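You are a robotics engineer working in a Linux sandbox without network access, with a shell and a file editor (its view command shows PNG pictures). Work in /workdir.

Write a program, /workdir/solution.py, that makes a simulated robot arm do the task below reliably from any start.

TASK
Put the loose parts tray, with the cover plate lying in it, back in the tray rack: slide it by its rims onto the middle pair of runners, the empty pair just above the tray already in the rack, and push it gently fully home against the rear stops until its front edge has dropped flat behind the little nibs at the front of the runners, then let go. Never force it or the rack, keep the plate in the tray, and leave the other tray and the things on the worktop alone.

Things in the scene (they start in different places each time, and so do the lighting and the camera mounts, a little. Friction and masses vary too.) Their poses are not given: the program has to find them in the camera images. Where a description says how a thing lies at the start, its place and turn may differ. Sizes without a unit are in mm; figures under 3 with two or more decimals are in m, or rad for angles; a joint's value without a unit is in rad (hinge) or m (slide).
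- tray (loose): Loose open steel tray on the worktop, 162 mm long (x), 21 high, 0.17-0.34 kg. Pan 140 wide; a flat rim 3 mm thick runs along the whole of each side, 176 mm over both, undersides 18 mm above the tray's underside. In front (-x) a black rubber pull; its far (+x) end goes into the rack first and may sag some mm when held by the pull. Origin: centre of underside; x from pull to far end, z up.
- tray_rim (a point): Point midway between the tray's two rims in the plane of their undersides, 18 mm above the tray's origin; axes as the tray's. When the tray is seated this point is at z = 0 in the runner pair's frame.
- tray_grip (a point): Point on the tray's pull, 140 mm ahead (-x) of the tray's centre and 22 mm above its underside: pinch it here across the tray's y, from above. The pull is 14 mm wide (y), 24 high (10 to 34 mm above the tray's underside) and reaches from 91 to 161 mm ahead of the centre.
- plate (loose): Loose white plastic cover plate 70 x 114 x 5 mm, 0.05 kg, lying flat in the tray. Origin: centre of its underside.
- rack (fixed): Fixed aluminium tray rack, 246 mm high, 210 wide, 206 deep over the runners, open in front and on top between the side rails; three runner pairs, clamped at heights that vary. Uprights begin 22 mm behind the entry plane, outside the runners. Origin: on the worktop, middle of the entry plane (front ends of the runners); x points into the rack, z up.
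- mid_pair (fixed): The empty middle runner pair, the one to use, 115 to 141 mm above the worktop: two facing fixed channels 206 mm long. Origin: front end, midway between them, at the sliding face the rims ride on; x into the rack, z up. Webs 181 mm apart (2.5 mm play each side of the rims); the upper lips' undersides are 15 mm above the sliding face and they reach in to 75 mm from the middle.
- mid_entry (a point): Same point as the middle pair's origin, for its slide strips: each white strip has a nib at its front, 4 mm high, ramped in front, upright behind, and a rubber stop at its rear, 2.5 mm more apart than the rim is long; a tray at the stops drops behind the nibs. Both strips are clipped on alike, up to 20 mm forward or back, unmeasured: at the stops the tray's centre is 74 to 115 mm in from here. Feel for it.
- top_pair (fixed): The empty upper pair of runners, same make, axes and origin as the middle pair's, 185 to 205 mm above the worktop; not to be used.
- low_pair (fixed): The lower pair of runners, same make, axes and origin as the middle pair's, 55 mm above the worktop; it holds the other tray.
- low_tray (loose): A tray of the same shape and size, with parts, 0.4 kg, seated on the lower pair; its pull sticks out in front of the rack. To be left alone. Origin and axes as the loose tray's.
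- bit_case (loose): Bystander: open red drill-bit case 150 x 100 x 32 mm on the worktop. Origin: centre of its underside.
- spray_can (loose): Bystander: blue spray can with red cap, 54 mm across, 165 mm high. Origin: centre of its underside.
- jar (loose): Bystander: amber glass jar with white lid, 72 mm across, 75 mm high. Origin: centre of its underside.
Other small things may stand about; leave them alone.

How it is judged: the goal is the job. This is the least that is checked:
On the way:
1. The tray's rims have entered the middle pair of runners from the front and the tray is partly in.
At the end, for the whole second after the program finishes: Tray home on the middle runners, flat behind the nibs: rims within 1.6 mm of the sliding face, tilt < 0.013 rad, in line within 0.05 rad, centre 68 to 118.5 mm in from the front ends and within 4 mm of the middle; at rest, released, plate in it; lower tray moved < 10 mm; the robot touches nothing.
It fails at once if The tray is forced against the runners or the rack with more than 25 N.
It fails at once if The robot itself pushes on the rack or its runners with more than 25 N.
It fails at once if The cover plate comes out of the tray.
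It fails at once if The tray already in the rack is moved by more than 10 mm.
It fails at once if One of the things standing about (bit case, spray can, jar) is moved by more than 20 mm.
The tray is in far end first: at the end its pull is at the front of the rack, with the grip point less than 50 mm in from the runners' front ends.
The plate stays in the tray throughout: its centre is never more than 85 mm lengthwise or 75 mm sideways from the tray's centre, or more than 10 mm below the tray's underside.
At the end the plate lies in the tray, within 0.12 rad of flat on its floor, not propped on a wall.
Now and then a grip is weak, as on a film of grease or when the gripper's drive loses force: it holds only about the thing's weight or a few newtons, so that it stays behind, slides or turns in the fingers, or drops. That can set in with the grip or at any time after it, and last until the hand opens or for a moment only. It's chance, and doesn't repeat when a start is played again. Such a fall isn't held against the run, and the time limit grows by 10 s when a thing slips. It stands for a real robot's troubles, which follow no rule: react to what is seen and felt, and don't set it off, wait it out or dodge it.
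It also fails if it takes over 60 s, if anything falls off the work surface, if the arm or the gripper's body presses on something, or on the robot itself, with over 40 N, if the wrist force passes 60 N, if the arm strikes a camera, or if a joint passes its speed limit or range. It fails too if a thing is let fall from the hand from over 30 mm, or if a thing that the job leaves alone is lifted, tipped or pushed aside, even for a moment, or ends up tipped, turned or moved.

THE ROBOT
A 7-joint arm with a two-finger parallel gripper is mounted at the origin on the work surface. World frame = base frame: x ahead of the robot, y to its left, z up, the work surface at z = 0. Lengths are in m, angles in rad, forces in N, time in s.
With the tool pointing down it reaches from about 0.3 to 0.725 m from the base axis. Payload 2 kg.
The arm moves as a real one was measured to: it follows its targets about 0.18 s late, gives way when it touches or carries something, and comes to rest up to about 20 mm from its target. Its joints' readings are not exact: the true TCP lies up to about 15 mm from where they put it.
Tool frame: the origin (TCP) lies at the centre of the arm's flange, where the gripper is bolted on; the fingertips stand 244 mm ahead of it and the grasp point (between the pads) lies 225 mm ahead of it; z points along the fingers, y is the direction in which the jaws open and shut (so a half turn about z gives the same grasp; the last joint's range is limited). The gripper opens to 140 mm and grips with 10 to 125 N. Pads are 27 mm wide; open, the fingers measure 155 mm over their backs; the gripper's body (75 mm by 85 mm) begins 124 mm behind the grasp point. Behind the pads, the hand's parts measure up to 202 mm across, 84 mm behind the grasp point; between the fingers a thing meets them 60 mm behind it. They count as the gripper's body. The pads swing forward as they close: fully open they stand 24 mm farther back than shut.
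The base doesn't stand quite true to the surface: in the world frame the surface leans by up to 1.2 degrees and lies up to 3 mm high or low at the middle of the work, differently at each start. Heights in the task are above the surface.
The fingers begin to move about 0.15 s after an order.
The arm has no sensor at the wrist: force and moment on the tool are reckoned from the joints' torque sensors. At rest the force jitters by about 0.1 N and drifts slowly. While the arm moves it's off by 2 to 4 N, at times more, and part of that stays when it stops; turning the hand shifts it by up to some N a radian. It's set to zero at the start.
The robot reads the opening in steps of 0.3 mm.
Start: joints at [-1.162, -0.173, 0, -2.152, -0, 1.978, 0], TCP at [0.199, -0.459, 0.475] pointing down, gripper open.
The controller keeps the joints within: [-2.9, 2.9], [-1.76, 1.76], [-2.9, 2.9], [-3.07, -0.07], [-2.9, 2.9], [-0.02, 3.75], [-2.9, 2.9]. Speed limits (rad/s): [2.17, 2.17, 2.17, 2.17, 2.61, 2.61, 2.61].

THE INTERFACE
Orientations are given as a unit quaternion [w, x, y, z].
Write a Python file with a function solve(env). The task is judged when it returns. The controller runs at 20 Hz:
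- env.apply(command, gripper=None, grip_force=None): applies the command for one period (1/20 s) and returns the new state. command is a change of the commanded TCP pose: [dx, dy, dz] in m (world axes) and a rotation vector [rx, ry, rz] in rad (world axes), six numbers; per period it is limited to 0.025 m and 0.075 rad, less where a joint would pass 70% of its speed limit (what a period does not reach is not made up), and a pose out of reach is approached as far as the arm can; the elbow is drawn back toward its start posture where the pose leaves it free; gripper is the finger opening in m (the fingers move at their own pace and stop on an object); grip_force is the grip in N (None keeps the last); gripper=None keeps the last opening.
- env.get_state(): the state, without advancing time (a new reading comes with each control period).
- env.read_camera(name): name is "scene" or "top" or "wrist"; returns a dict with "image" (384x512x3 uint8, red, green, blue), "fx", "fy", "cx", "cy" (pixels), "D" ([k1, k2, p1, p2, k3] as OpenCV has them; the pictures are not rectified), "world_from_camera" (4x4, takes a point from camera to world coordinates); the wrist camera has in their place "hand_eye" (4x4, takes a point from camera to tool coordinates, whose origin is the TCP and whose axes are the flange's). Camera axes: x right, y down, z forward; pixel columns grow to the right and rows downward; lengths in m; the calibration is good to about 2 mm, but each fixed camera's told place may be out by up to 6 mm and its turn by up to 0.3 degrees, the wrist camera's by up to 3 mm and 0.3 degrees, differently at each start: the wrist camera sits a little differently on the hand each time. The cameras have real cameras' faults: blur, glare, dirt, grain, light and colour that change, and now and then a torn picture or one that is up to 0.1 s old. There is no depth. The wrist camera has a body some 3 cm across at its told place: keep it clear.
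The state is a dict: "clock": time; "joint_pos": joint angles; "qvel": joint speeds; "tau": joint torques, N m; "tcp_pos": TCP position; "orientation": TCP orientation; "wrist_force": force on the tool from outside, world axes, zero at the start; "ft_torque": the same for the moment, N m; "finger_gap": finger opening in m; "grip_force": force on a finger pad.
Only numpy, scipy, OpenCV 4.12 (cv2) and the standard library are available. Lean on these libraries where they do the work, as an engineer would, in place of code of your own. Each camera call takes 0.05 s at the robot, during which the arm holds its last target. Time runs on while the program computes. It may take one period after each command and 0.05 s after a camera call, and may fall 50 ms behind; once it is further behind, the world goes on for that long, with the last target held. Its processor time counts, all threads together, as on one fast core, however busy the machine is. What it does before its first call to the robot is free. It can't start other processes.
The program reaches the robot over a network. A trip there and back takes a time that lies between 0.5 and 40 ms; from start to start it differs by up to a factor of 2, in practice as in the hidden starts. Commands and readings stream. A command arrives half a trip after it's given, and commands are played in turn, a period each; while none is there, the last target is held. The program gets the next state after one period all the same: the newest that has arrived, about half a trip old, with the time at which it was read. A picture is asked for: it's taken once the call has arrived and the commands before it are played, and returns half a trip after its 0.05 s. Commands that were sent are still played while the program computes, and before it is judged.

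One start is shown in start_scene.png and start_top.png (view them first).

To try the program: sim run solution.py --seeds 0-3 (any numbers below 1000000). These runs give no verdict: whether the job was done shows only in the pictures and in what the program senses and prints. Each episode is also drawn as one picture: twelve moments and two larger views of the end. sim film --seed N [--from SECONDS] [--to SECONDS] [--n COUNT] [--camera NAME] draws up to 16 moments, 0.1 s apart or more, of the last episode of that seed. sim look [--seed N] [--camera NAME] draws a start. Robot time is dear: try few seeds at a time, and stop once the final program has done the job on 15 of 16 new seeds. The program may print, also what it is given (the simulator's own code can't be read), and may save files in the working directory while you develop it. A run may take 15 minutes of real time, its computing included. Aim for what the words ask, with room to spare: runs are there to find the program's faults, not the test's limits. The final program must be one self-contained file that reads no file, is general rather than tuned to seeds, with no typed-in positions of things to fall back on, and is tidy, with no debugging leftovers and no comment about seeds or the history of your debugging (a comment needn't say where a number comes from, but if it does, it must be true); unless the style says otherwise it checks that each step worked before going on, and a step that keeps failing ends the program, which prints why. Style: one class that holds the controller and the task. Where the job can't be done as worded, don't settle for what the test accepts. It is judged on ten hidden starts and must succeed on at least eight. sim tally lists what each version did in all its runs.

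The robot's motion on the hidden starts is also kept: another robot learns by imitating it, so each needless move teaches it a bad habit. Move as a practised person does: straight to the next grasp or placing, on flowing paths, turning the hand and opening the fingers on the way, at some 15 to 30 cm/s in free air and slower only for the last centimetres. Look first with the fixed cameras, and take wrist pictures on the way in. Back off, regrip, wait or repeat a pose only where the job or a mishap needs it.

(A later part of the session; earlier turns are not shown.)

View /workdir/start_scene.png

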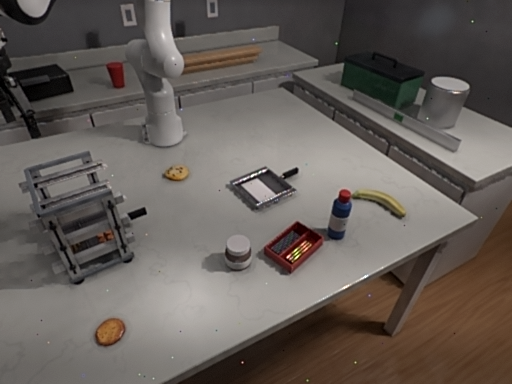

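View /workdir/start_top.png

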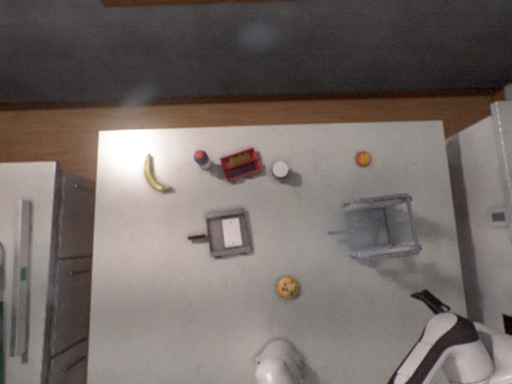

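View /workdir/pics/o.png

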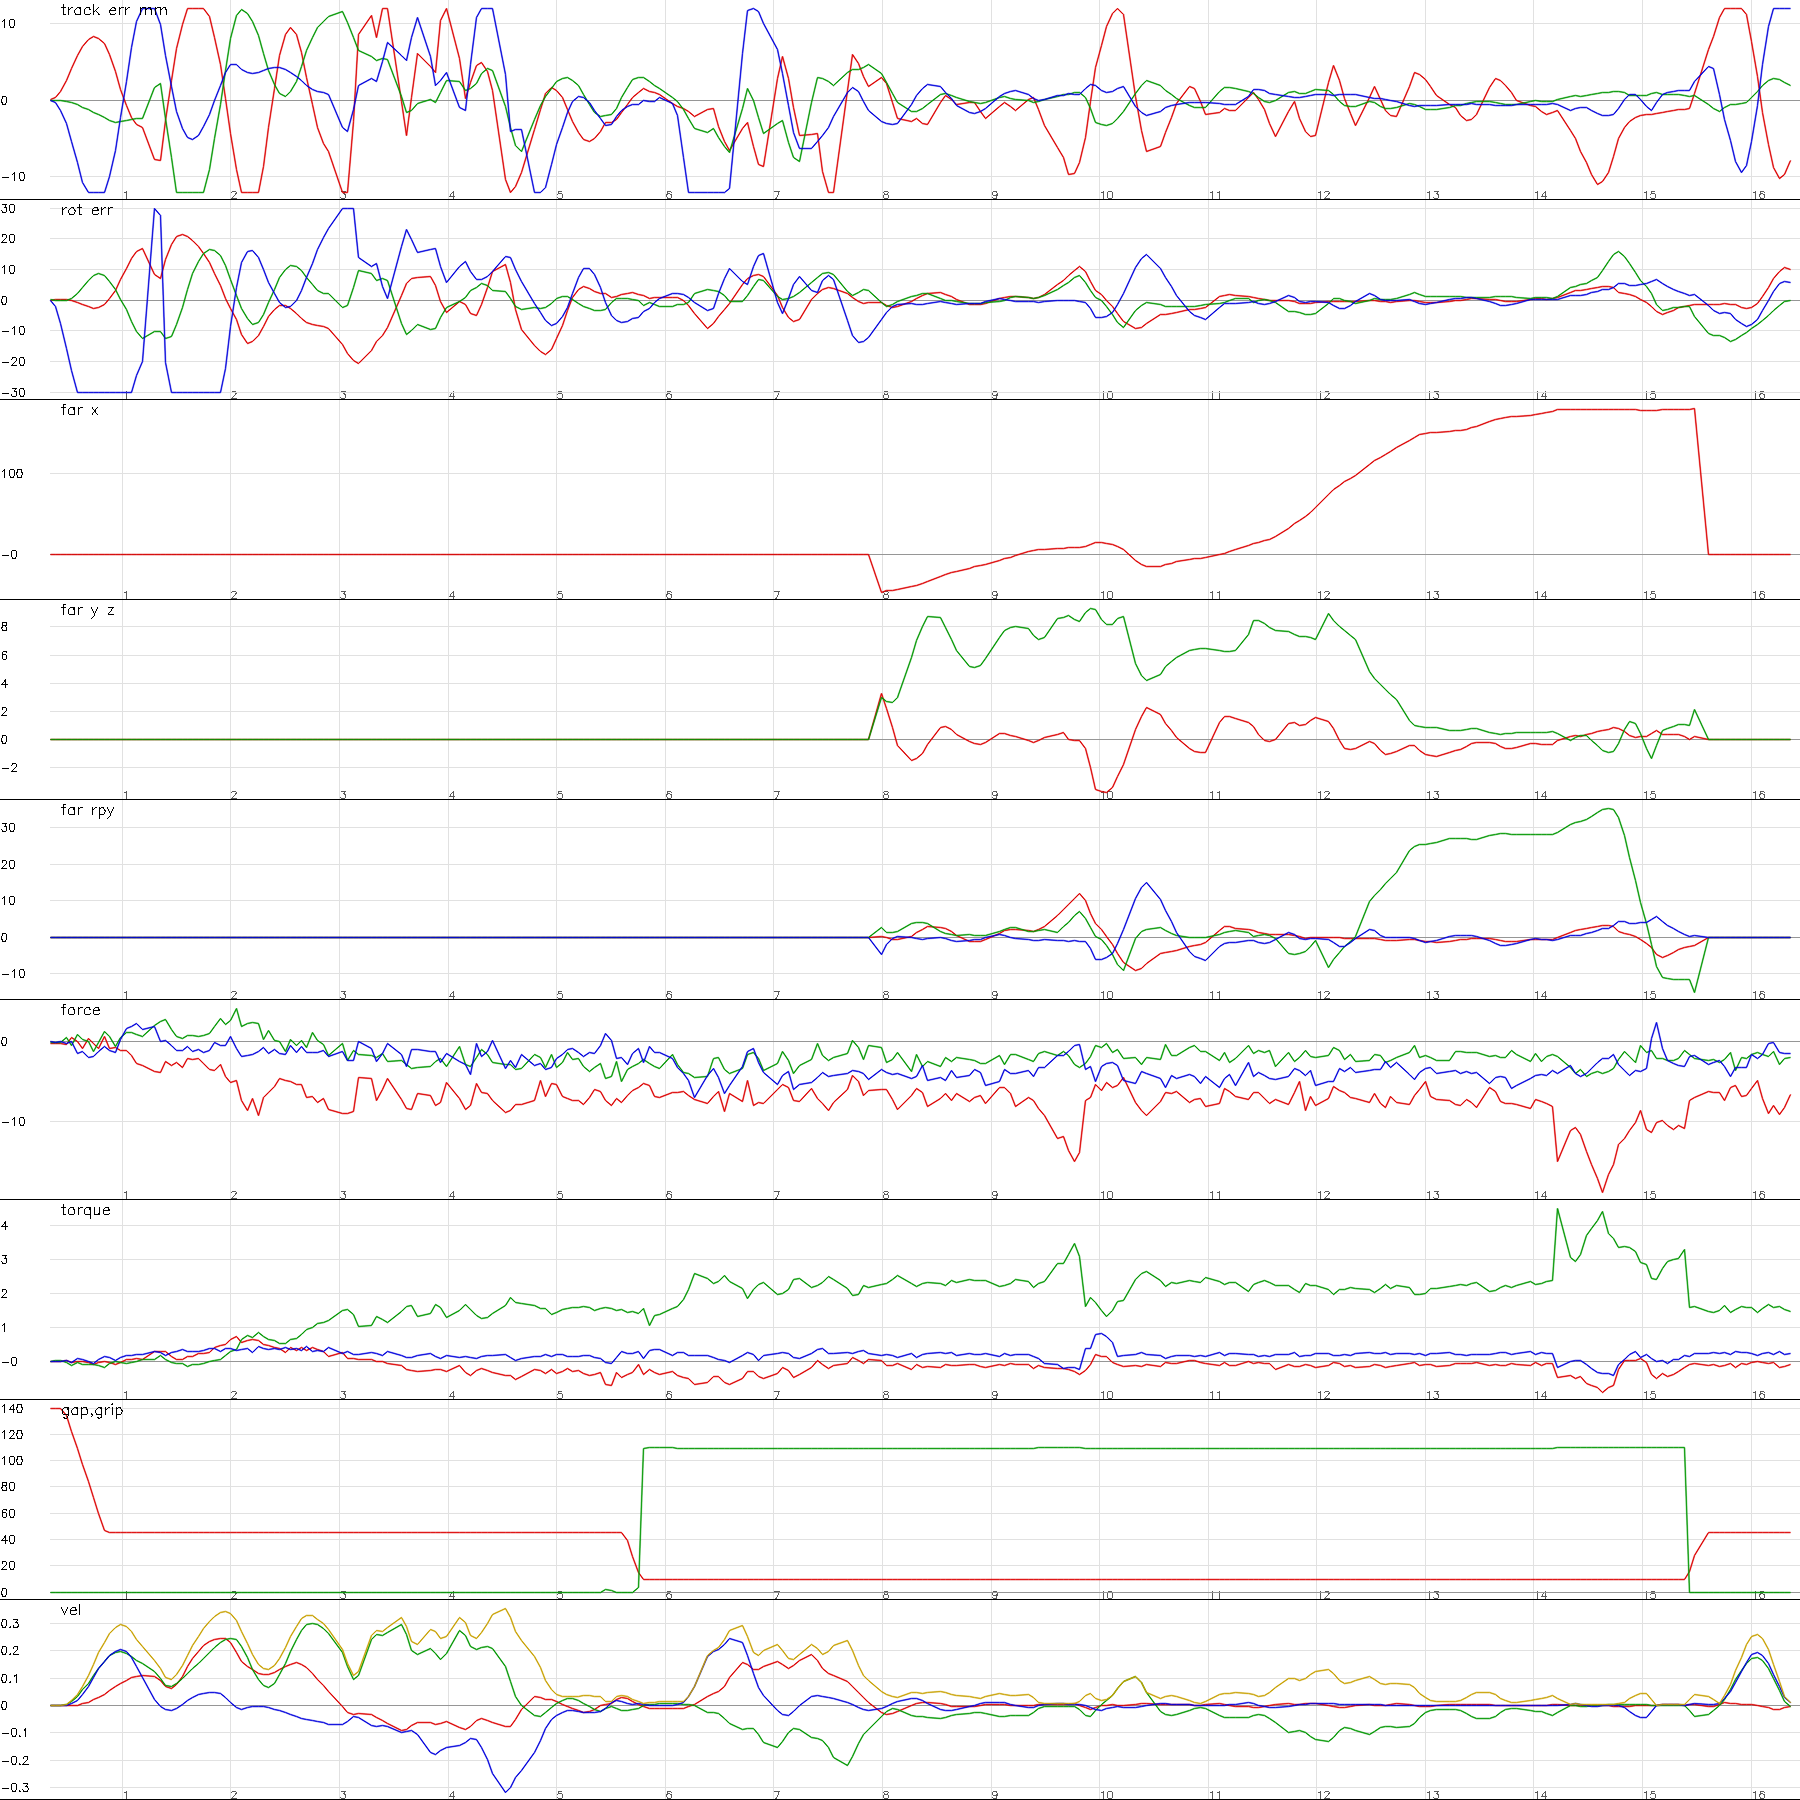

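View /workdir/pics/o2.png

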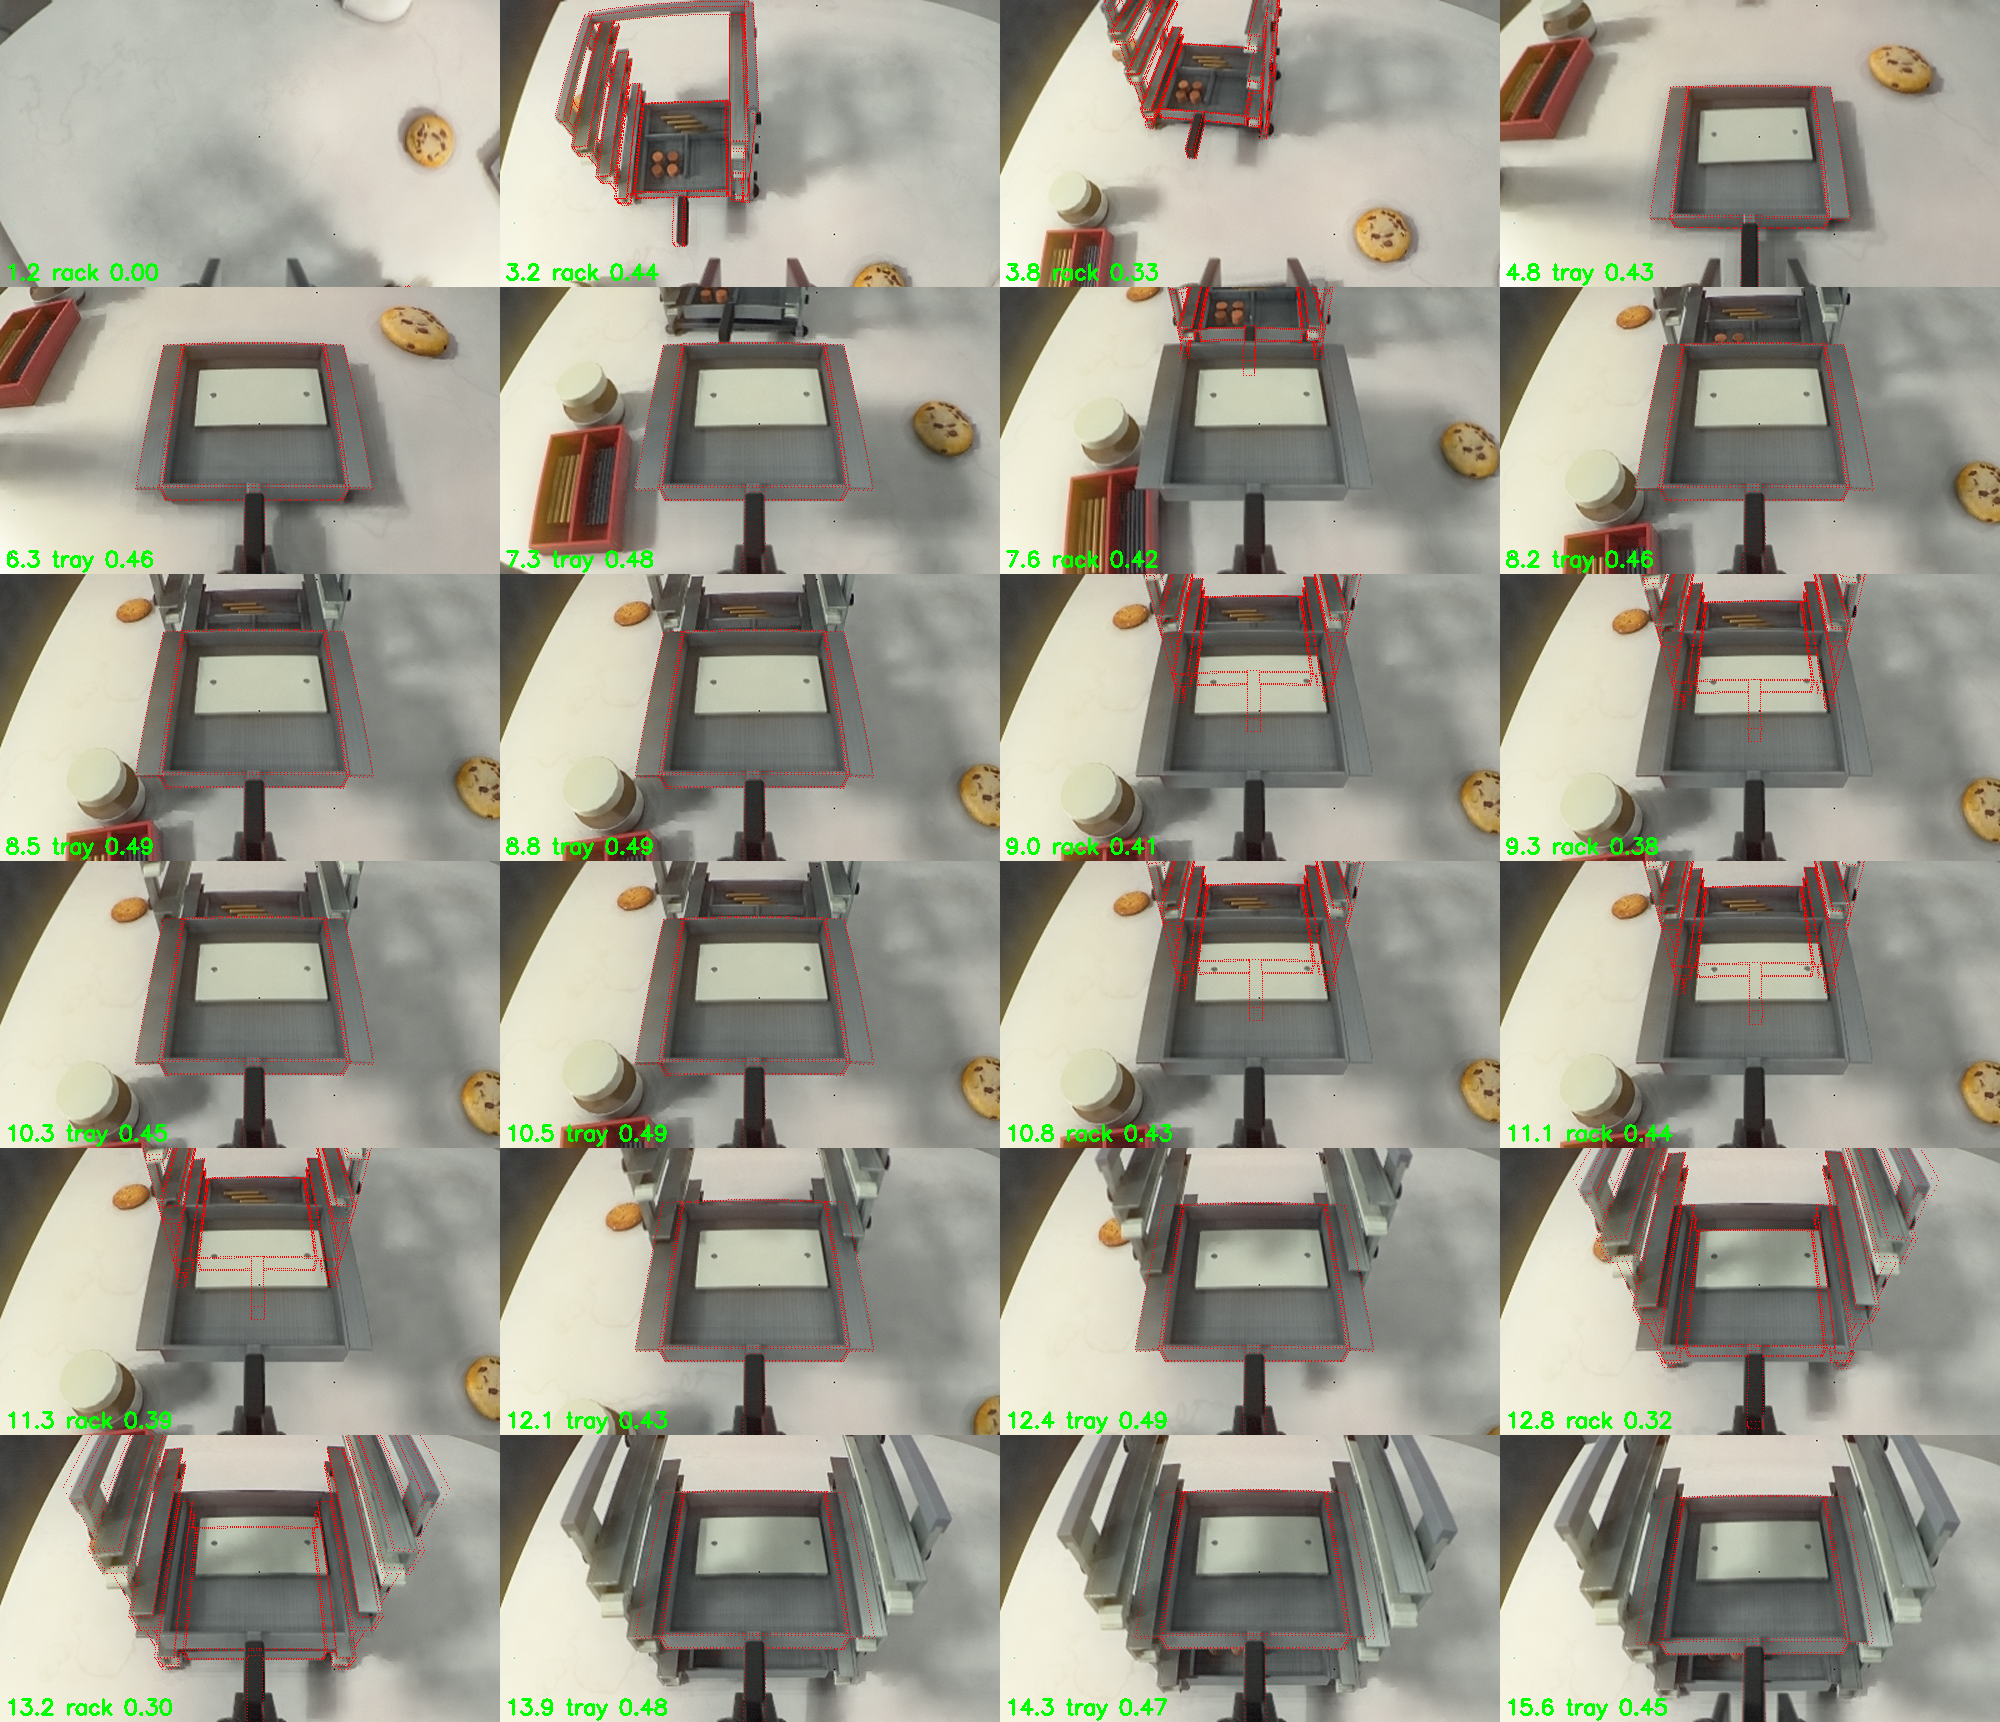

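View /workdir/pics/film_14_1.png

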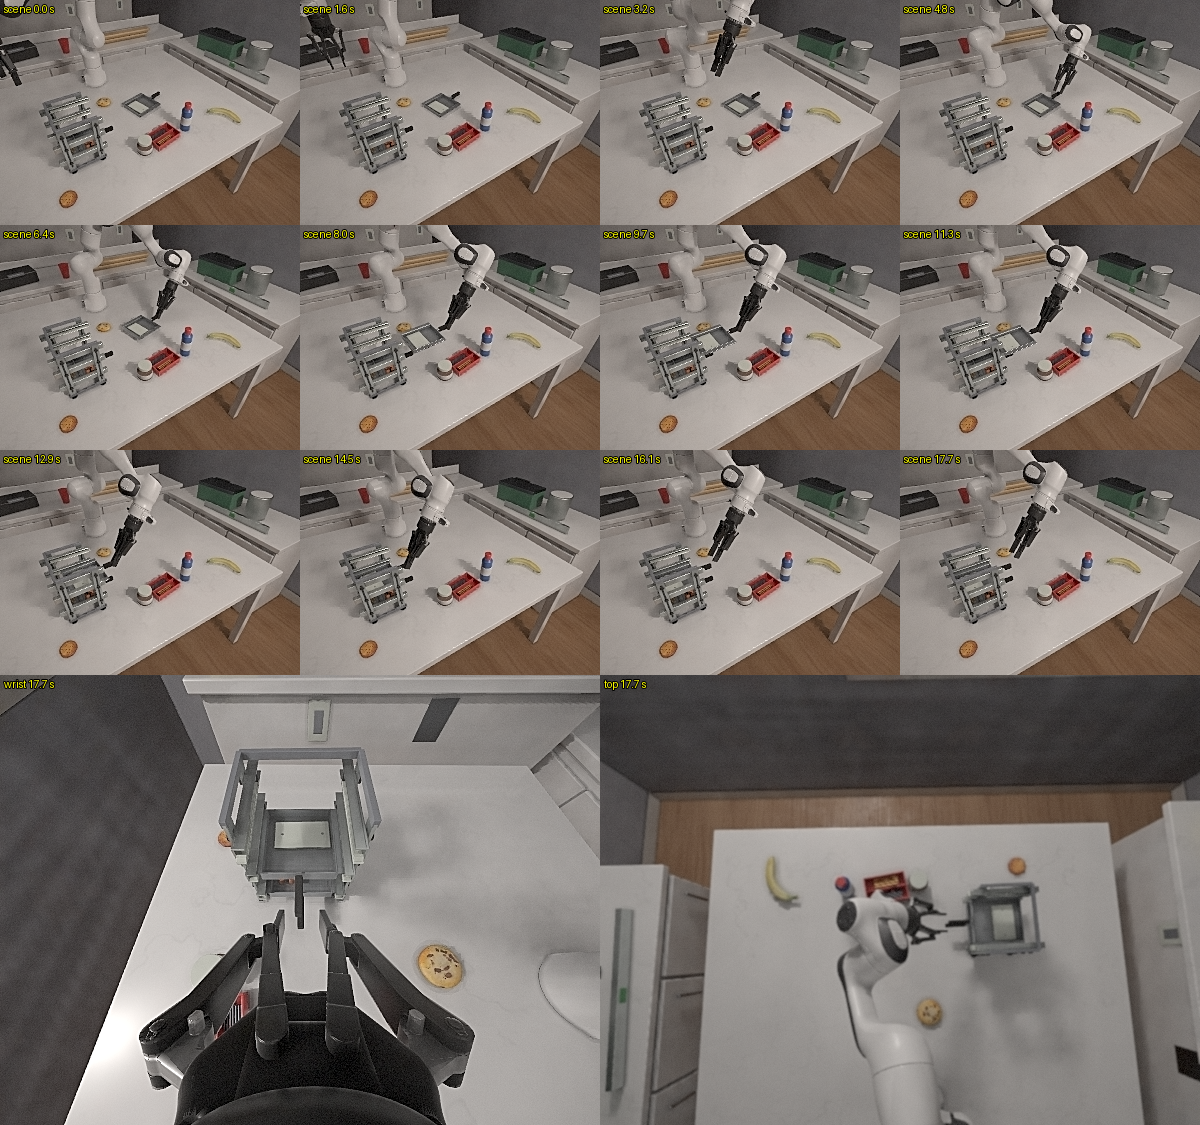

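```bash
cd /workdir; cat > dev/votes.py <<'E'
import sys; sys.path[:0]=['dev','.']
from show import *
D=load(sys.argv[1]); m=MODELS['rack']; P=[]; ims=[]
F=[f for f in D['fits'] if f['name']=='rack' and f['match']>.25 and 'hand_eye' in D['pics'][f['pic']]]
for f in F[:16]:
    m.slides=f['slides']; v=make_view(D['pics'][f['pic']],f['cam']); V=slide_votes(v,m,f['pose'],None if f['blocker'] is None else (MODELS['tray'],f['blocker']))
    print('%.2f'%f['t'],SLIDE_RANGES[range(3),V.argmax(1)]*1e3,V[0,::3])
for f in (F[0],F[1],F[3],F[9]):
    f=dict(f,slides=np.array([.136,.2025,.0935])); ims.append(ov(D,f,3.3,(100,0,300,220)))
cv2.imwrite('pics/o2.png',np.vstack([np.hstack(ims[:2]),np.hstack(ims[2:])])[...,::-1])
E
python3 dev/votes.py 0
```

View /workdir/pics/o2.png

```text
2.98 [128. 201.  94.] [21.6 19.6 18.1 17.4 17.2 17.7 19.6 22.4 25.7 28.5 29.6 28.2 25.1 21.7 19.2 18.4 19.  19.8 20.2 20.  19.4]
3.24 [128.5 201.   94. ] [23.9 21.9 19.4 17.4 16.9 18.  20.4 23.6 27.4 31.  32.9 31.9 28.5 24.4 20.9 19.7 19.6 19.7 19.4 18.9 18.7]
3.52 [128.5 200.6  94. ] [ 8.1  7.   6.   5.   4.3  4.6  6.1  8.8 12.7 16.8 19.6 19.6 16.7 12.4  8.7  6.5  5.6  5.5  5.9  6.7  7.5]
3.78 [139.  187.8  94. ] [ 7.9  7.1  7.1  7.7  8.4  8.5  8.   7.3  6.3  5.2  4.8  5.1  5.   5.4  7.3 10.8 14.3 16.6 15.9 12.7  9.2]
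4.06 [137. 183.  94.] [3.4 4.5 5.3 5.6 5.2 4.1 3.  2.5 2.3 2.1 2.4 3.2 4.2 4.8 5.7 7.3 8.  7.4 6.2 5.3 5.5]
7.62 [119.5 183.   94.5] [0.2 0.2 0.2 0.2 0.4 0.3 0.1 0.  0.  0.  0.1 0.2 0.1 0.1 0.1 0.1 0.1 0.  0.  0.  0. ]
7.94 [132.5 183.   93.5] [3.6 3.8 3.5 3.2 2.6 2.5 3.  3.5 3.8 4.3 5.3 5.9 6.3 6.6 6.4 5.8 5.2 5.3 5.2 4.8 4.7]
8.22 [129.  183.   93.7] [5.4 5.3 4.1 3.8 3.6 3.7 4.3 4.9 5.6 6.8 8.3 8.6 8.3 7.9 6.9 5.8 5.5 5.8 5.7 5.6 5.8]
8.48 [129.  183.   94.3] [ 6.6  5.7  4.8  4.8  5.2  5.9  6.8  7.   8.   9.3 10.8 11.  10.3  9.6  8.3  7.5  7.7  8.9  8.8  7.7  7. ]
8.75 [130.  183.   93.7] [ 6.6  5.8  5.2  6.2  6.9  6.5  6.5  7.1  8.1  9.7 11.7 12.6 12.4 11.1  9.1  7.9  8.6  9.7 10.   8.6  7.2]
9.03 [129.  183.   94.5] [ 7.8  6.8  6.1  6.5  7.1  7.   6.7  7.4  9.1 11.  11.8 12.  11.3 10.5  9.2  8.3  9.4  9.5  9.1  8.1  6.8]
9.29 [129.5 199.8  94.3] [ 8.2  6.4  4.6  5.   5.9  6.6  6.7  6.9  8.2  9.8 10.9 11.5 11.2 10.6  9.8  8.8  8.9  9.7  9.2  8.4  6.9]
9.57 [129.5 197.   94.3] [ 8.3  7.1  5.6  6.   7.   7.6  7.3  7.   7.7  9.3 10.5 10.8 10.5  9.9  9.3  9.   8.9  9.9  9.4  8.7  7.6]
10.28 [129.5 196.6  94. ] [ 7.9  6.2  5.6  6.6  7.7  8.1  7.8  7.3  8.  10.  12.2 13.2 12.5 11.   9.7  9.3  9.8 10.4  9.7  8.4  7.1]
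10.51 [131. 183.  94.] [ 6.3  5.2  4.4  5.4  6.3  6.2  5.6  5.8  7.1  9.2 11.  11.6 11.7 11.   9.1  8.   8.8 10.1  9.8  8.9  7.1]
10.78 [129.  183.   94.3] [ 7.6  6.3  5.6  6.3  7.1  7.   6.9  7.1  8.2 10.5 12.4 12.5 11.5 10.1  9.1  9.1  9.8 10.5  9.8  8.4  7.3]
```

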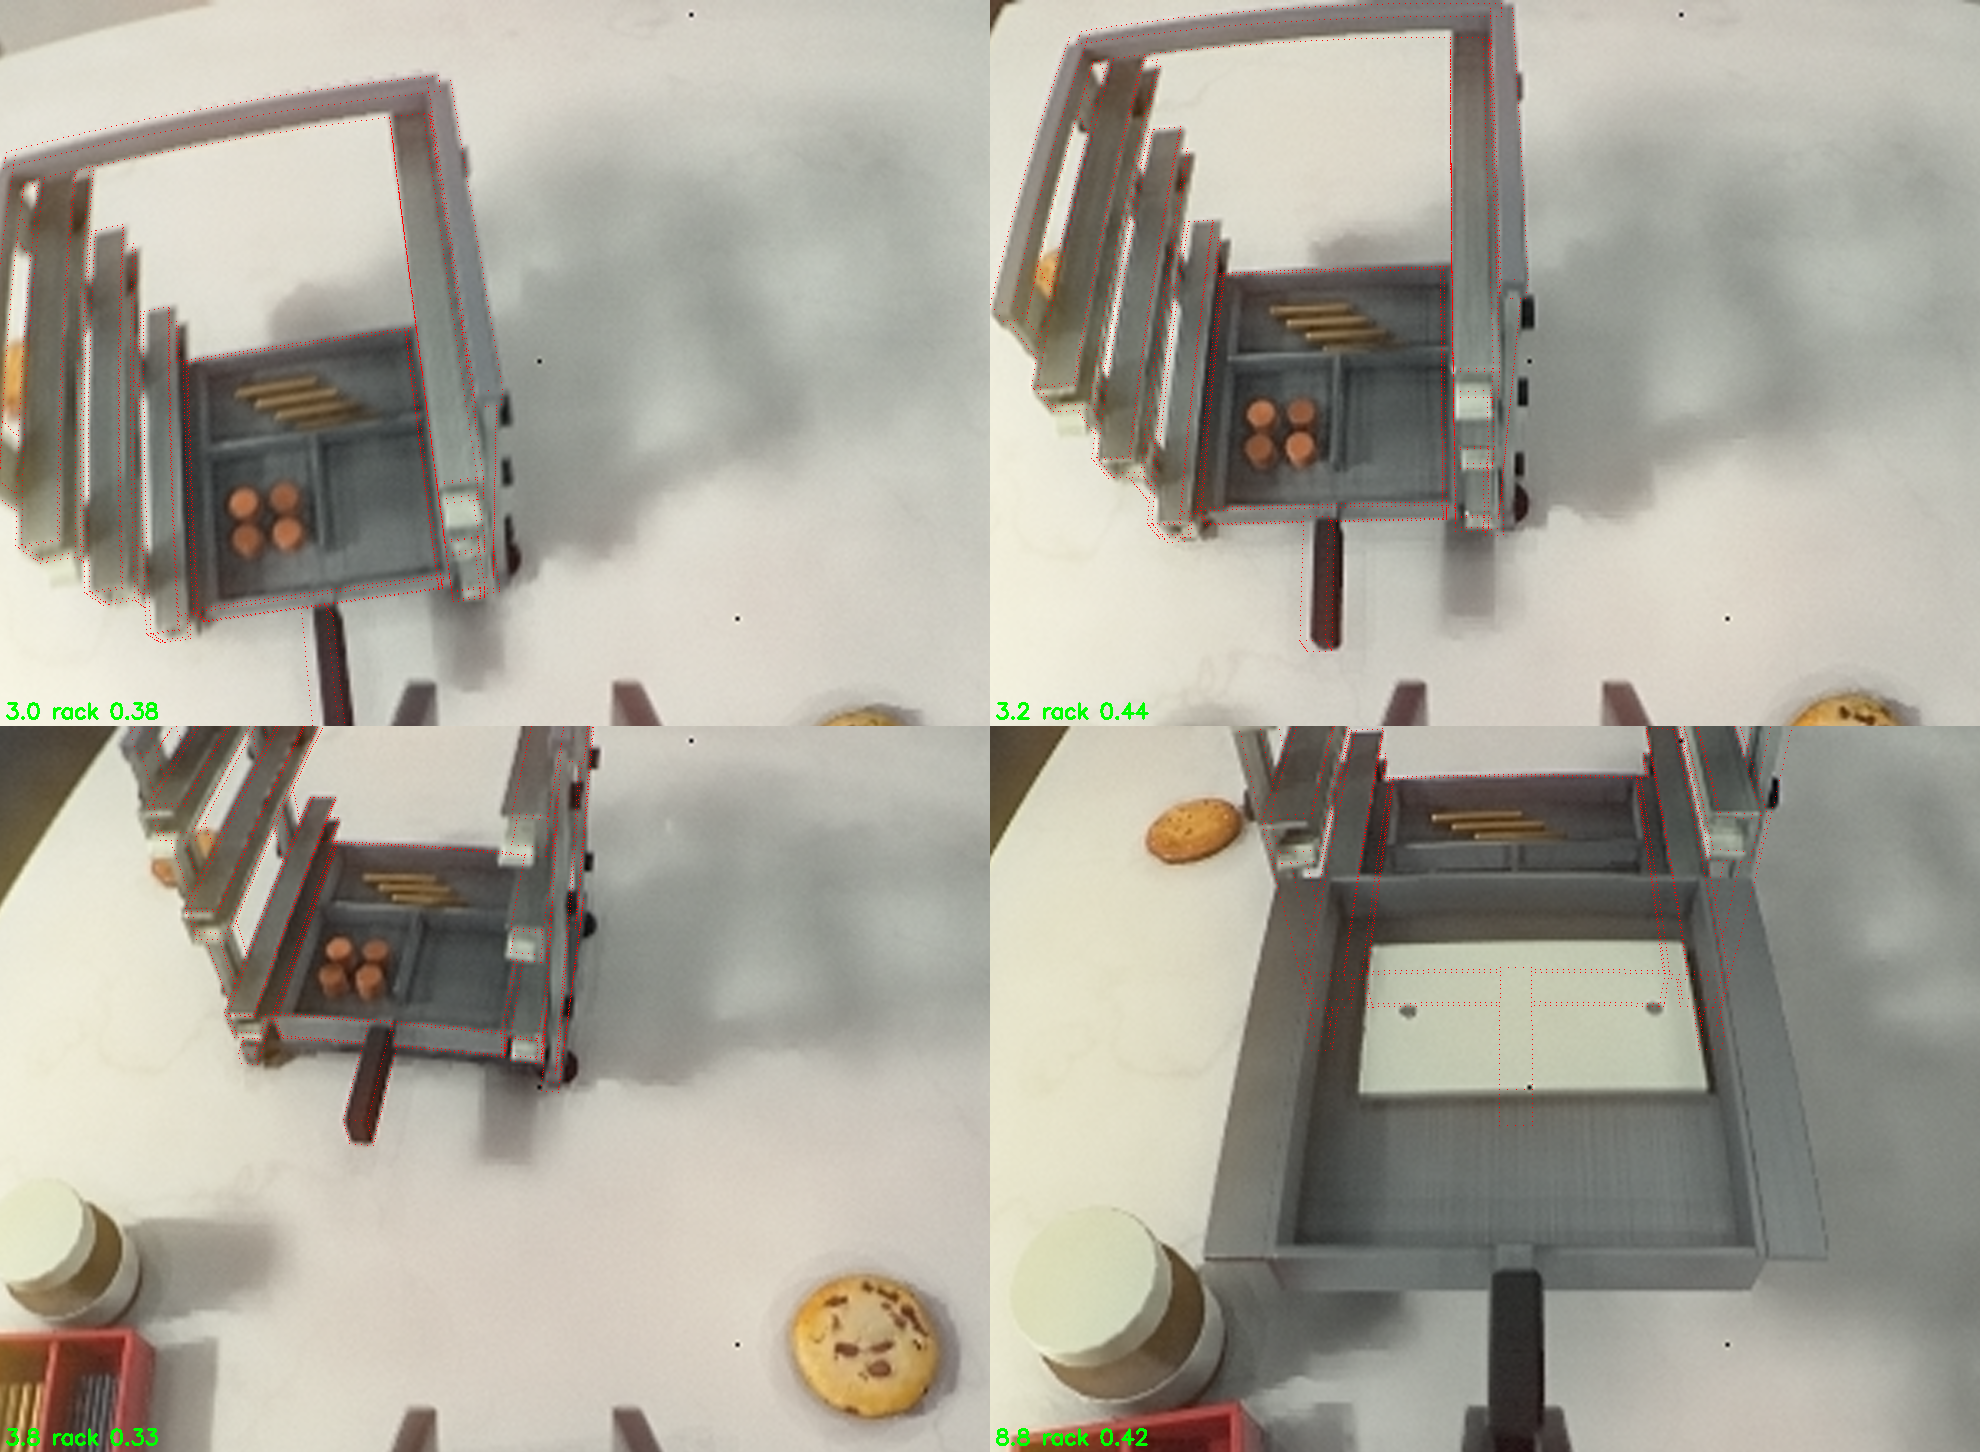

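```bash
cd /workdir; python3 - <<'E'
s=open('solution.py').read()
def rep(a,b):
    global s
    assert s.count(a)==1,(a,s.count(a)); s=s.replace(a,b)
rep('''    if blocker:
        other = inv(blocker[1]) @ T
        keep = keep[~hidden(place(other, points[keep]), place(other, eye), solid(blocker[0]) + [-0.002, 0.002])]
    points = points[keep, None]
''','''    if blocker:
        other = inv(blocker[1]) @ T
        keep = keep[~hidden(place(other, points[keep]), place(other, eye), solid(blocker[0]) + [-0.002, 0.002])]
    outward, contour = model.faces[keep].sum(1), facing[keep] == 1
    beside = points[keep] + 0.002 * outward
    against_worktop = contour & ~hidden(beside, 2 * beside - eye, solid(model))
    points = points[keep, None]
''')
rep('''    return SimpleNamespace(line=line, normal=normal, moves=np.c_[rate, np.cross(points[:, 0], rate)],
                           weight=np.where(facing[keep] == 1, 1.0, 0.35) * np.clip(length / 6, 0, 1),
                           part=model.part[keep])
''','''    brighter = np.sign((rate * outward).sum(1)) * (against_worktop | (contour & model.black[keep]))
    weight = np.select([contour & model.black[keep], against_worktop, contour], [1.5, 1.0, 0.6], 0.25)
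    return SimpleNamespace(line=line, normal=normal, moves=np.c_[rate, np.cross(points[:, 0], rate)],
                           weight=weight * np.clip(length / 6, 0, 1), brighter=brighter, part=model.part[keep])
''')
rep('''    slope = np.abs(profile[:, 3:] - profile[:, :-3])
''','''    slope = profile[:, 3:] - profile[:, :-3]
    slope = np.abs(slope) * np.where(slope * pieces.brighter[:, None] < 0, np.float32(0.3), np.float32(1))
''')
rep("height / (height + 12)","height / (height + SAT)")
rep("CELL = 0.005","SAT = 20\nCELL = 0.005")
rep('''    model.middle, model.span, model.faces, model.part = map(np.array, zip(*pieces.values()))
''','''    model.middle, model.span, model.faces, model.part = map(np.array, zip(*pieces.values()))
    model.black = model.middle[:, 0] < -0.09
''')
rep("slides=SLIDE_RANGES.mean(1))","slides=SLIDE_RANGES.mean(1), trusted=np.array([1, 0, 0, 1]))")
rep('''weight, moves = pieces.weight, pieces.moves
''','''weight, moves = pieces.weight * model.trusted[pieces.part], pieces.moves
''')
a=s.index('    tries = np.r_[np.zeros((1, 6))'); b=s.index('    return best[0]\n')
s=s[:a]+'''    best = np.zeros((1, 6))
    tries = np.r_[best, rng.standard_normal((80 * reach, 6))]
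    for stage, blur in enumerate(np.geomspace(max(reach / 5, 1.3), 0.9, 3 + reach // 4)):
        if stage:
            # Steps along the differences between good tries follow the valleys of the score.
            a, b, c = best[rng.integers(len(best), size=(3, 450))]
            tries = np.r_[best, a + (b - c) * rng.uniform(0, 0.7, (450, 1)) + blur * rng.standard_normal((450, 6)) @ fine]
        table = (strength * np.exp(np.maximum(gaps / np.float32(-2 * blur ** 2), -20))).max(1)
        cells = cv2.gemm(tries.astype(np.float32), moves, 1, None, 0) + np.float32(2 * reach + 4.5)
        cells = np.clip(cells, 0, len(grid) - 1).astype(np.intp)
        score = table[cells, np.arange(len(where))].sum(1) - 0.15 * (tries ** 2).sum(1)
        best = tries[np.argsort(-score)[:30]]
'''+s[b:]
rep('''    strength, moves = strength.T''','''    fine = 0.3 * np.linalg.cholesky(inv(moves.T @ moves / len(moves) + 0.5 * np.eye(6))).T
    strength, moves = strength.T''')
open('solution.py','w').write(s)
E
cat > dev/bench.py <<'E'
import sys; sys.path[:0]=['dev','.']
from show import *; import solution as S, time; from common import load0
m=MODELS['rack']
def best(v,g,d,n=12,sc=.6):
    rng=np.random.default_rng(1); L=np.linalg.cholesky(d); R=[fit(v,m,g@moved(np.eye(4),sc*L@rng.standard_normal(6)),d) for _ in range(n)]
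    return max(R,key=lambda f:f.match)
def dist(v,A,B):
    P=np.array([[0,.09,.13],[0,-.09,.13],[.2,0,.05],[.1,.1,.24],[-.06,0,.06]]); return np.abs(project(v,place(inv(v.pose)@A,P))-project(v,place(inv(v.pose)@B,P))).max()
D=load(0); cases=[]
for f in D['fits']:
    if f['name']=='rack' and f['phase']=='reach_for_pull' and f['match']>0: cases.append((make_view(D['pics'][f['pic']],f['cam']),f['guess'],f['doubt']))
d0=cases[0][2]
for S.SAT in (12,25):
  for v,g,d in cases:
    m.slides=SLIDE_RANGES.mean(1); b=best(v,g,d); V=slide_votes(v,m,b.pose,None); rng=np.random.default_rng(2); L=np.linalg.cholesky(d0); t=time.process_time()
    R=[fit(v,m,b.pose@moved(np.eye(4),.8*L@rng.standard_normal(6)),d0) for _ in range(20)]; e=np.array([dist(v,r.pose,b.pose) for r in R])
    print(S.SAT,round(b.match,2),SLIDE_RANGES[range(3),V.argmax(1)]*1e3,'ok',(e<1.5).mean(),'wrong match',sorted([round(float(r.match),2) for r,x in zip(R,e) if x>1.5])[-4:],round((time.process_time()-t)/20,3))
class E:
    def __init__(s,d): s.d=d
    def get_state(s): return s.d['state']
    def read_camera(s,c): return s.d[c]
for s in range(12):
    d=load0(s); r=TrayRacker(E(d)); r.survey(); o=[]
    for c in ('scene','scene2'):
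        v=make_view(d[c],d[c]['world_from_camera']); m.slides=SLIDE_RANGES.mean(1); f=fit(v,m,r.poses['rack'],SURVEY_DOUBT); b=best(v,r.poses['rack'],SURVEY_DOUBT); V=slide_votes(v,m,f.pose,None)
        o+=[round(f.match,2),round(b.match,2),SLIDE_RANGES[range(3),V.argmax(1)]*1e3,np.ptp(V[0]).round(1)]
    print(s,*o)
E
python3 dev/bench.py
```

```text
12 0.43 [136.  203.4  94. ] ok 1.0 wrong match [] 0.04
12 0.5 [136.  204.2  93.7] ok 1.0 wrong match [] 0.04
12 0.38 [137.5 205.4  94.5] ok 0.2 wrong match [0.47, 0.47, 0.47, 0.47] 0.035
12 0.42 [139.  207.   94.3] ok 0.35 wrong match [0.44, 0.44, 0.44, 0.44] 0.03
12 0.4 [137.5 183.   94.3] ok 0.75 wrong match [0.41, 0.41, 0.41, 0.42] 0.024
25 0.33 [136.  203.8  94. ] ok 1.0 wrong match [] 0.04
25 0.39 [136.  204.2  93.7] ok 1.0 wrong match [] 0.04
25 0.3 [140.5 207.   94.3] ok 0.0 wrong match [0.36, 0.37, 0.37, 0.37] 0.033
25 0.33 [139.5 207.   94.5] ok 0.45 wrong match [0.34, 0.34, 0.34, 0.34] 0.029
25 0.31 [138.  183.   94.3] ok 0.7 wrong match [0.32, 0.32, 0.32, 0.32] 0.026
0 0.25 0.25 [138.  199.8  93.2] 7.0 0.24 0.24 [137.5 199.8  93.2] 7.3
1 0.26 0.26 [135.  201.8  95.3] 9.0 0.29 0.3 [135.  201.8  95.3] 10.2
2 0.24 0.25 [128.5 191.8  93.2] 9.1 0.25 0.26 [128.5 191.8  92.9] 9.5
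3 0.3 0.3 [122.5 193.4  93.7] 11.2 0.29 0.3 [122.5 193.4  94. ] 10.8
4 0.24 0.25 [140.5 207.   94.3] 9.7 0.28 0.29 [140.5 206.6  94.5] 11.1
5 0.27 0.28 [132.5 203.8  93.7] 9.5 0.3 0.3 [133.  203.8  93.7] 10.4
6 0.3 0.3 [119.  204.6  94. ] 11.9 0.27 0.27 [119.  204.6  94. ] 11.2
7 0.24 0.25 [123.5 195.8  94. ] 11.8 0.24 0.25 [124.  196.2  94. ] 11.7
8 0.3 0.3 [121.  201.4  95.1] 8.9 0.3 0.3 [121.  201.4  95.1] 8.9
9 0.27 0.28 [129.  205.8  94.3] 9.6 0.27 0.28 [129.  205.8  94.3] 9.7
10 0.25 0.26 [137.5 202.2  94. ] 10.8 0.25 0.26 [137.5 202.2  94. ] 10.8
11 0.26 0.26 [124.  187.   94.8] 6.3 0.26 0.26 [124.  187.   94.8] 6.3
```

```bash
cd /workdir; cat > dev/ed.py <<'E'
s=open('/workdir/solution.py').read()
def rep(a,b):
    global s
    assert s.count(a)==1,(a,s.count(a)); s=s.replace(a,b)
def between(a,b,new):
    global s
    i=s.index(a); j=s.index(b,i); s=s[:i]+new+s[j:]
def save(): open('/workdir/solution.py','w').write(s)
E
python3 - <<'E'
import sys; sys.path.insert(0,'dev')
from ed import *
rep("SAT = 20\n",""); rep("height + SAT","height + 16")
rep("GOOD_MATCH = 0.28","GOOD_MATCH = 0.25")
rep('''        self.take_state(env.get_state())
        self.gap, self.squeeze = None, None

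        self.target = self.command = self.expected = self.tool
        self.stepped_at = self.looked_at = self.clock
''','''        state = env.get_state()
        self.clock = self.stepped_at = self.looked_at = state["clock"]
        self.target = self.command = self.expected = kinematics(state["joint_pos"])[0]
        self.targets = deque([(-np.inf, self.target)], maxlen=4)
        self.take_state(state)
        self.gap, self.squeeze = None, None
''')
rep("        self.speed, self.elapsed = 0.0, PERIOD\n","        self.speed = 0.0\n")
rep('''        self.state, self.clock = state, state["clock"]
''','''        """Keep a reading, and work out where the arm should be by now, following its targets late."""
        for moment in np.linspace(self.clock, state["clock"], 5)[[1, 3]]:
            target = [T for sent, T in self.targets if sent <= moment - DELAY][-1]
            self.expected = blend(self.expected, target, 1 - np.exp((self.clock - state["clock"]) / 2 / LAG))
        self.state, self.clock = state, state["clock"]
''')
rep("PERIOD = 0.05\n","PERIOD = 0.05\nDELAY, LAG = 0.05, 0.11\n")
rep('''        self.take_state(self.env.apply(change, gripper=self.gap, grip_force=self.squeeze))

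        self.elapsed = np.clip(self.clock - self.stepped_at, PERIOD, 2 * PERIOD)
        self.expected = blend(self.expected, self.target, 1 - 0.6 ** (self.elapsed / PERIOD))
        self.target, self.stepped_at = target, self.clock
''','''        self.target, self.stepped_at = target, self.clock
        self.targets.append((self.clock, target))
        self.take_state(self.env.apply(change, gripper=self.gap, grip_force=self.squeeze))
''')
rep('''        self.speed = min(limit, self.speed + 0.6 * self.elapsed)
        return self.speed * self.elapsed
''','''        elapsed = np.clip(self.clock - self.stepped_at, PERIOD, 2.5 * PERIOD)
        self.speed = min(limit, self.speed + 0.6 * elapsed)
        return self.speed * elapsed
''')
rep('''                self.can = find_can(views)
''','''                self.can = find_can(views)
                side = fit(views[-1], self.models["rack"], self.poses["rack"], SURVEY_DOUBT)
                self.vote(views[-1], side.pose)
''')
rep('''            self.votes += slide_votes(view, model, found.pose, blocker)
            model.slides = SLIDE_RANGES[range(3), self.votes.argmax(1)]
''','''            self.vote(view, found.pose)
            model.trusted[:] = 1
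''')
rep('''    def observe(self, view, name):''','''    def vote(self, view, rack):
        """Add a view's evidence on the heights of the runners."""
        model = self.models["rack"]
        self.votes += slide_votes(view, model, rack)
        model.slides = SLIDE_RANGES[range(3), self.votes.argmax(1)]

    def observe(self, view, name):''')
rep("def slide_votes(view, model, T, blocker):","def slide_votes(view, model, T, blocker=None):")
rep("pose(z=0.008)","pose(z=0.011)")
rep("0.009 < self","0.006 < self"); rep('["finger_gap"] < 0.008','["finger_gap"] < 0.005')
rep("left > 0.015 and","left > 0.004 and")
rep("return abs(x) < 0.7 * z and -0.72 * z < y < -0.03 * z","return abs(x) < 0.55 * z and -0.7 * z < y < -0.05 * z")
save()
E
cat > dev/fake.py <<'E'
import sys,os; os.environ['OMP_NUM_THREADS']='1'; sys.path[:0]=['dev','.']
import solution as S; from solution import *; from armsim import Arm; from kin import plot
X=np.load('data/arm.npy')
class Env:
    def __init__(s,seed):
        rng=np.random.default_rng(seed); x=X.copy(); x[7:14]*=rng.uniform(.8,1.2,7); x[6]=rng.uniform(1,1.7); s.a=Arm(x); s.L=[]
    def get_state(s): return dict(s.a.state(),finger_gap=.01,wrist_force=np.zeros(3),ft_torque=np.zeros(3))
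    def apply(s,c,**k): s.a.apply(c); s.rec(); return s.get_state()
    def rec(s): r=s.r; T=kinematics(s.a.q)[0]; s.L.append(np.r_[(T@TOOL_HAND)[:3,3],twist_between(r.expected@TOOL_HAND,r.tool@TOOL_HAND),(r.hand)[:3,3]])
def run(seed):
    e=Env(seed); r=e.r=TrayRacker(e); r.poses=dict(rack=pose(.56,-.16,yaw=4.75),tray=pose(.415,.148,yaw=4.98)); r.can=np.array([.8,.3]); r.update_frames(1)
    def wv(): e.apply(np.zeros(6)); r.take_state(e.get_state()); r.looked_at=r.clock
    r.wrist_view=wv; r.hand_eye=pose(-.0766,.004,.02)@pose(pitch=.233)@pose(yaw=-np.pi/2)
    def ob(v,n): r.sightings[n]+=1
    r.observe=ob; r.observe_held=lambda v:0
    r.reach_for_pull(True); r.close_fingers(); e.a.load=(3,(r.held@[0,0,0,1])[:3]); r.carry(); r.enter()
    return np.array(e.L)
if __name__=='__main__':
    P=[]
    for seed in (0,1):
        L=run(seed); v=np.gradient(L[:,:3],.05,axis=0); P+=[('v',np.c_[v,np.linalg.norm(v,axis=1),np.linalg.norm(np.gradient(L[:,9:],.05,axis=0),axis=1)]),('e',L[:,3:6]*1e3),('er',L[:,6:9]*1e3)]
    plot(P,'pics/o.png')
E
python3 dev/fake.py
```

View /workdir/pics/o.png

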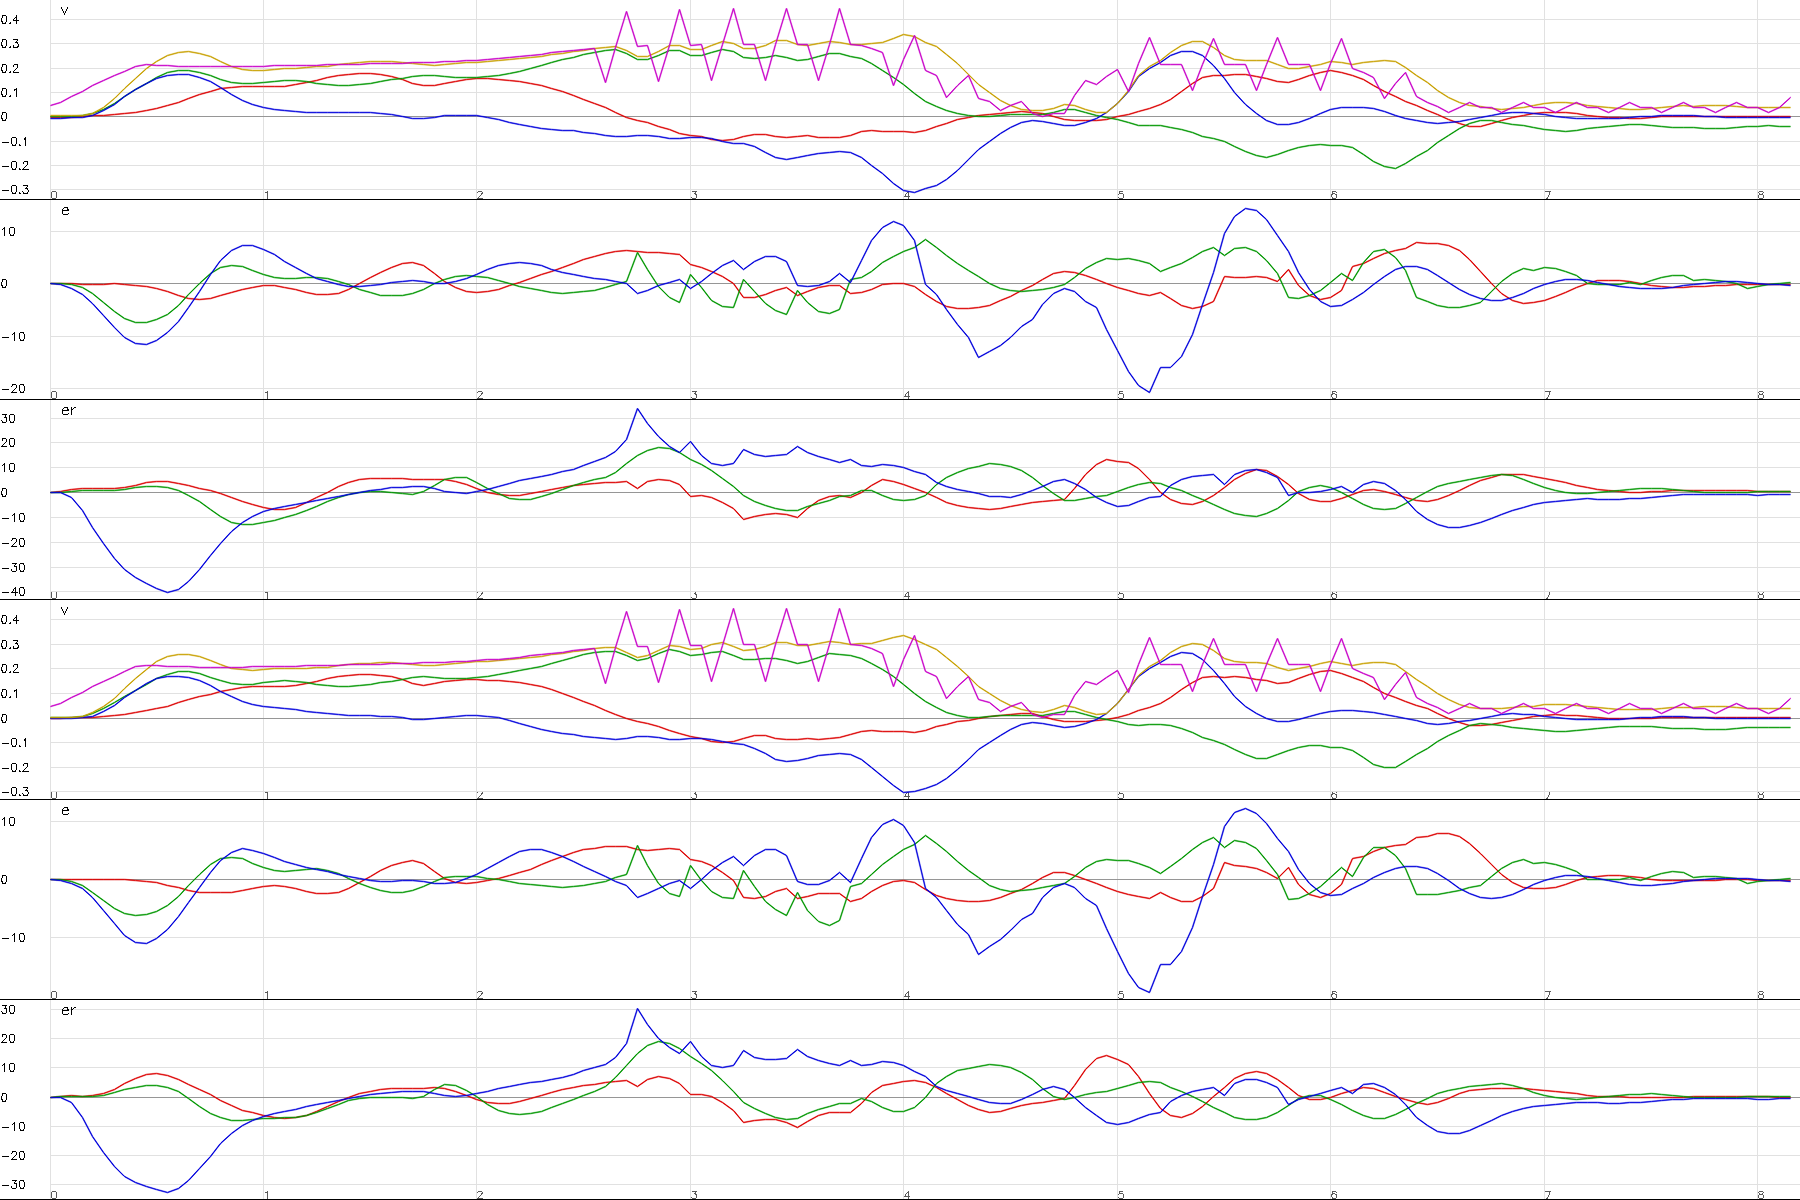

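```bash
cd /workdir; cat > dev/fake2.py <<'E'
import sys; sys.path[:0]=['dev','.']
from fake import *
for S.DELAY,S.LAG in ((.05,.11),(.075,.11),(.1,.08),(.1,.1),(.1,.12),(.125,.07),(.125,.09),(.15,.05)):
    o=[]
    for seed in (0,1,2):
        L=run(seed); o.append(np.r_[np.sqrt((L[:,3:6]**2).sum(1).mean())*1e3,L[:,6:9].std()*1e3,(L[:,2].min()-L[:,11].min())*1e3])
    print(S.DELAY,S.LAG,np.round(o,1).ravel())
E
sed -i 's/maxlen=4)/maxlen=6)/' solution.py; python3 dev/fake2.py
```

```text
0.05 0.11 [ 7.5  8.3 -3.8  6.9  7.3 -3.5  5.6  5.4 -2.4]
0.075 0.11 [ 6.3  6.3 -2.1  5.8  5.7 -1.6  4.9  4.1 -1.1]
0.1 0.08 [ 6.1  6.3 -2.8  5.6  5.7 -2.3  4.7  4.1 -1.6]
0.1 0.1 [ 5.3  5.5 -2.   5.2  5.2 -1.4  4.7  4.4 -1.3]
0.1 0.12 [ 5.4  5.1 -2.4  5.4  5.2 -1.8  5.1  4.9 -3.3]
0.125 0.07 [ 5.5  5.7 -2.3  5.1  5.2 -1.8  4.4  4.1 -1.3]
0.125 0.09 [ 5.   5.3 -2.1  5.   5.2 -1.6  4.6  4.7 -2.3]
0.15 0.05 [ 5.1  5.5 -2.3  4.9  5.3 -1.8  4.5  4.6 -1.3]
```

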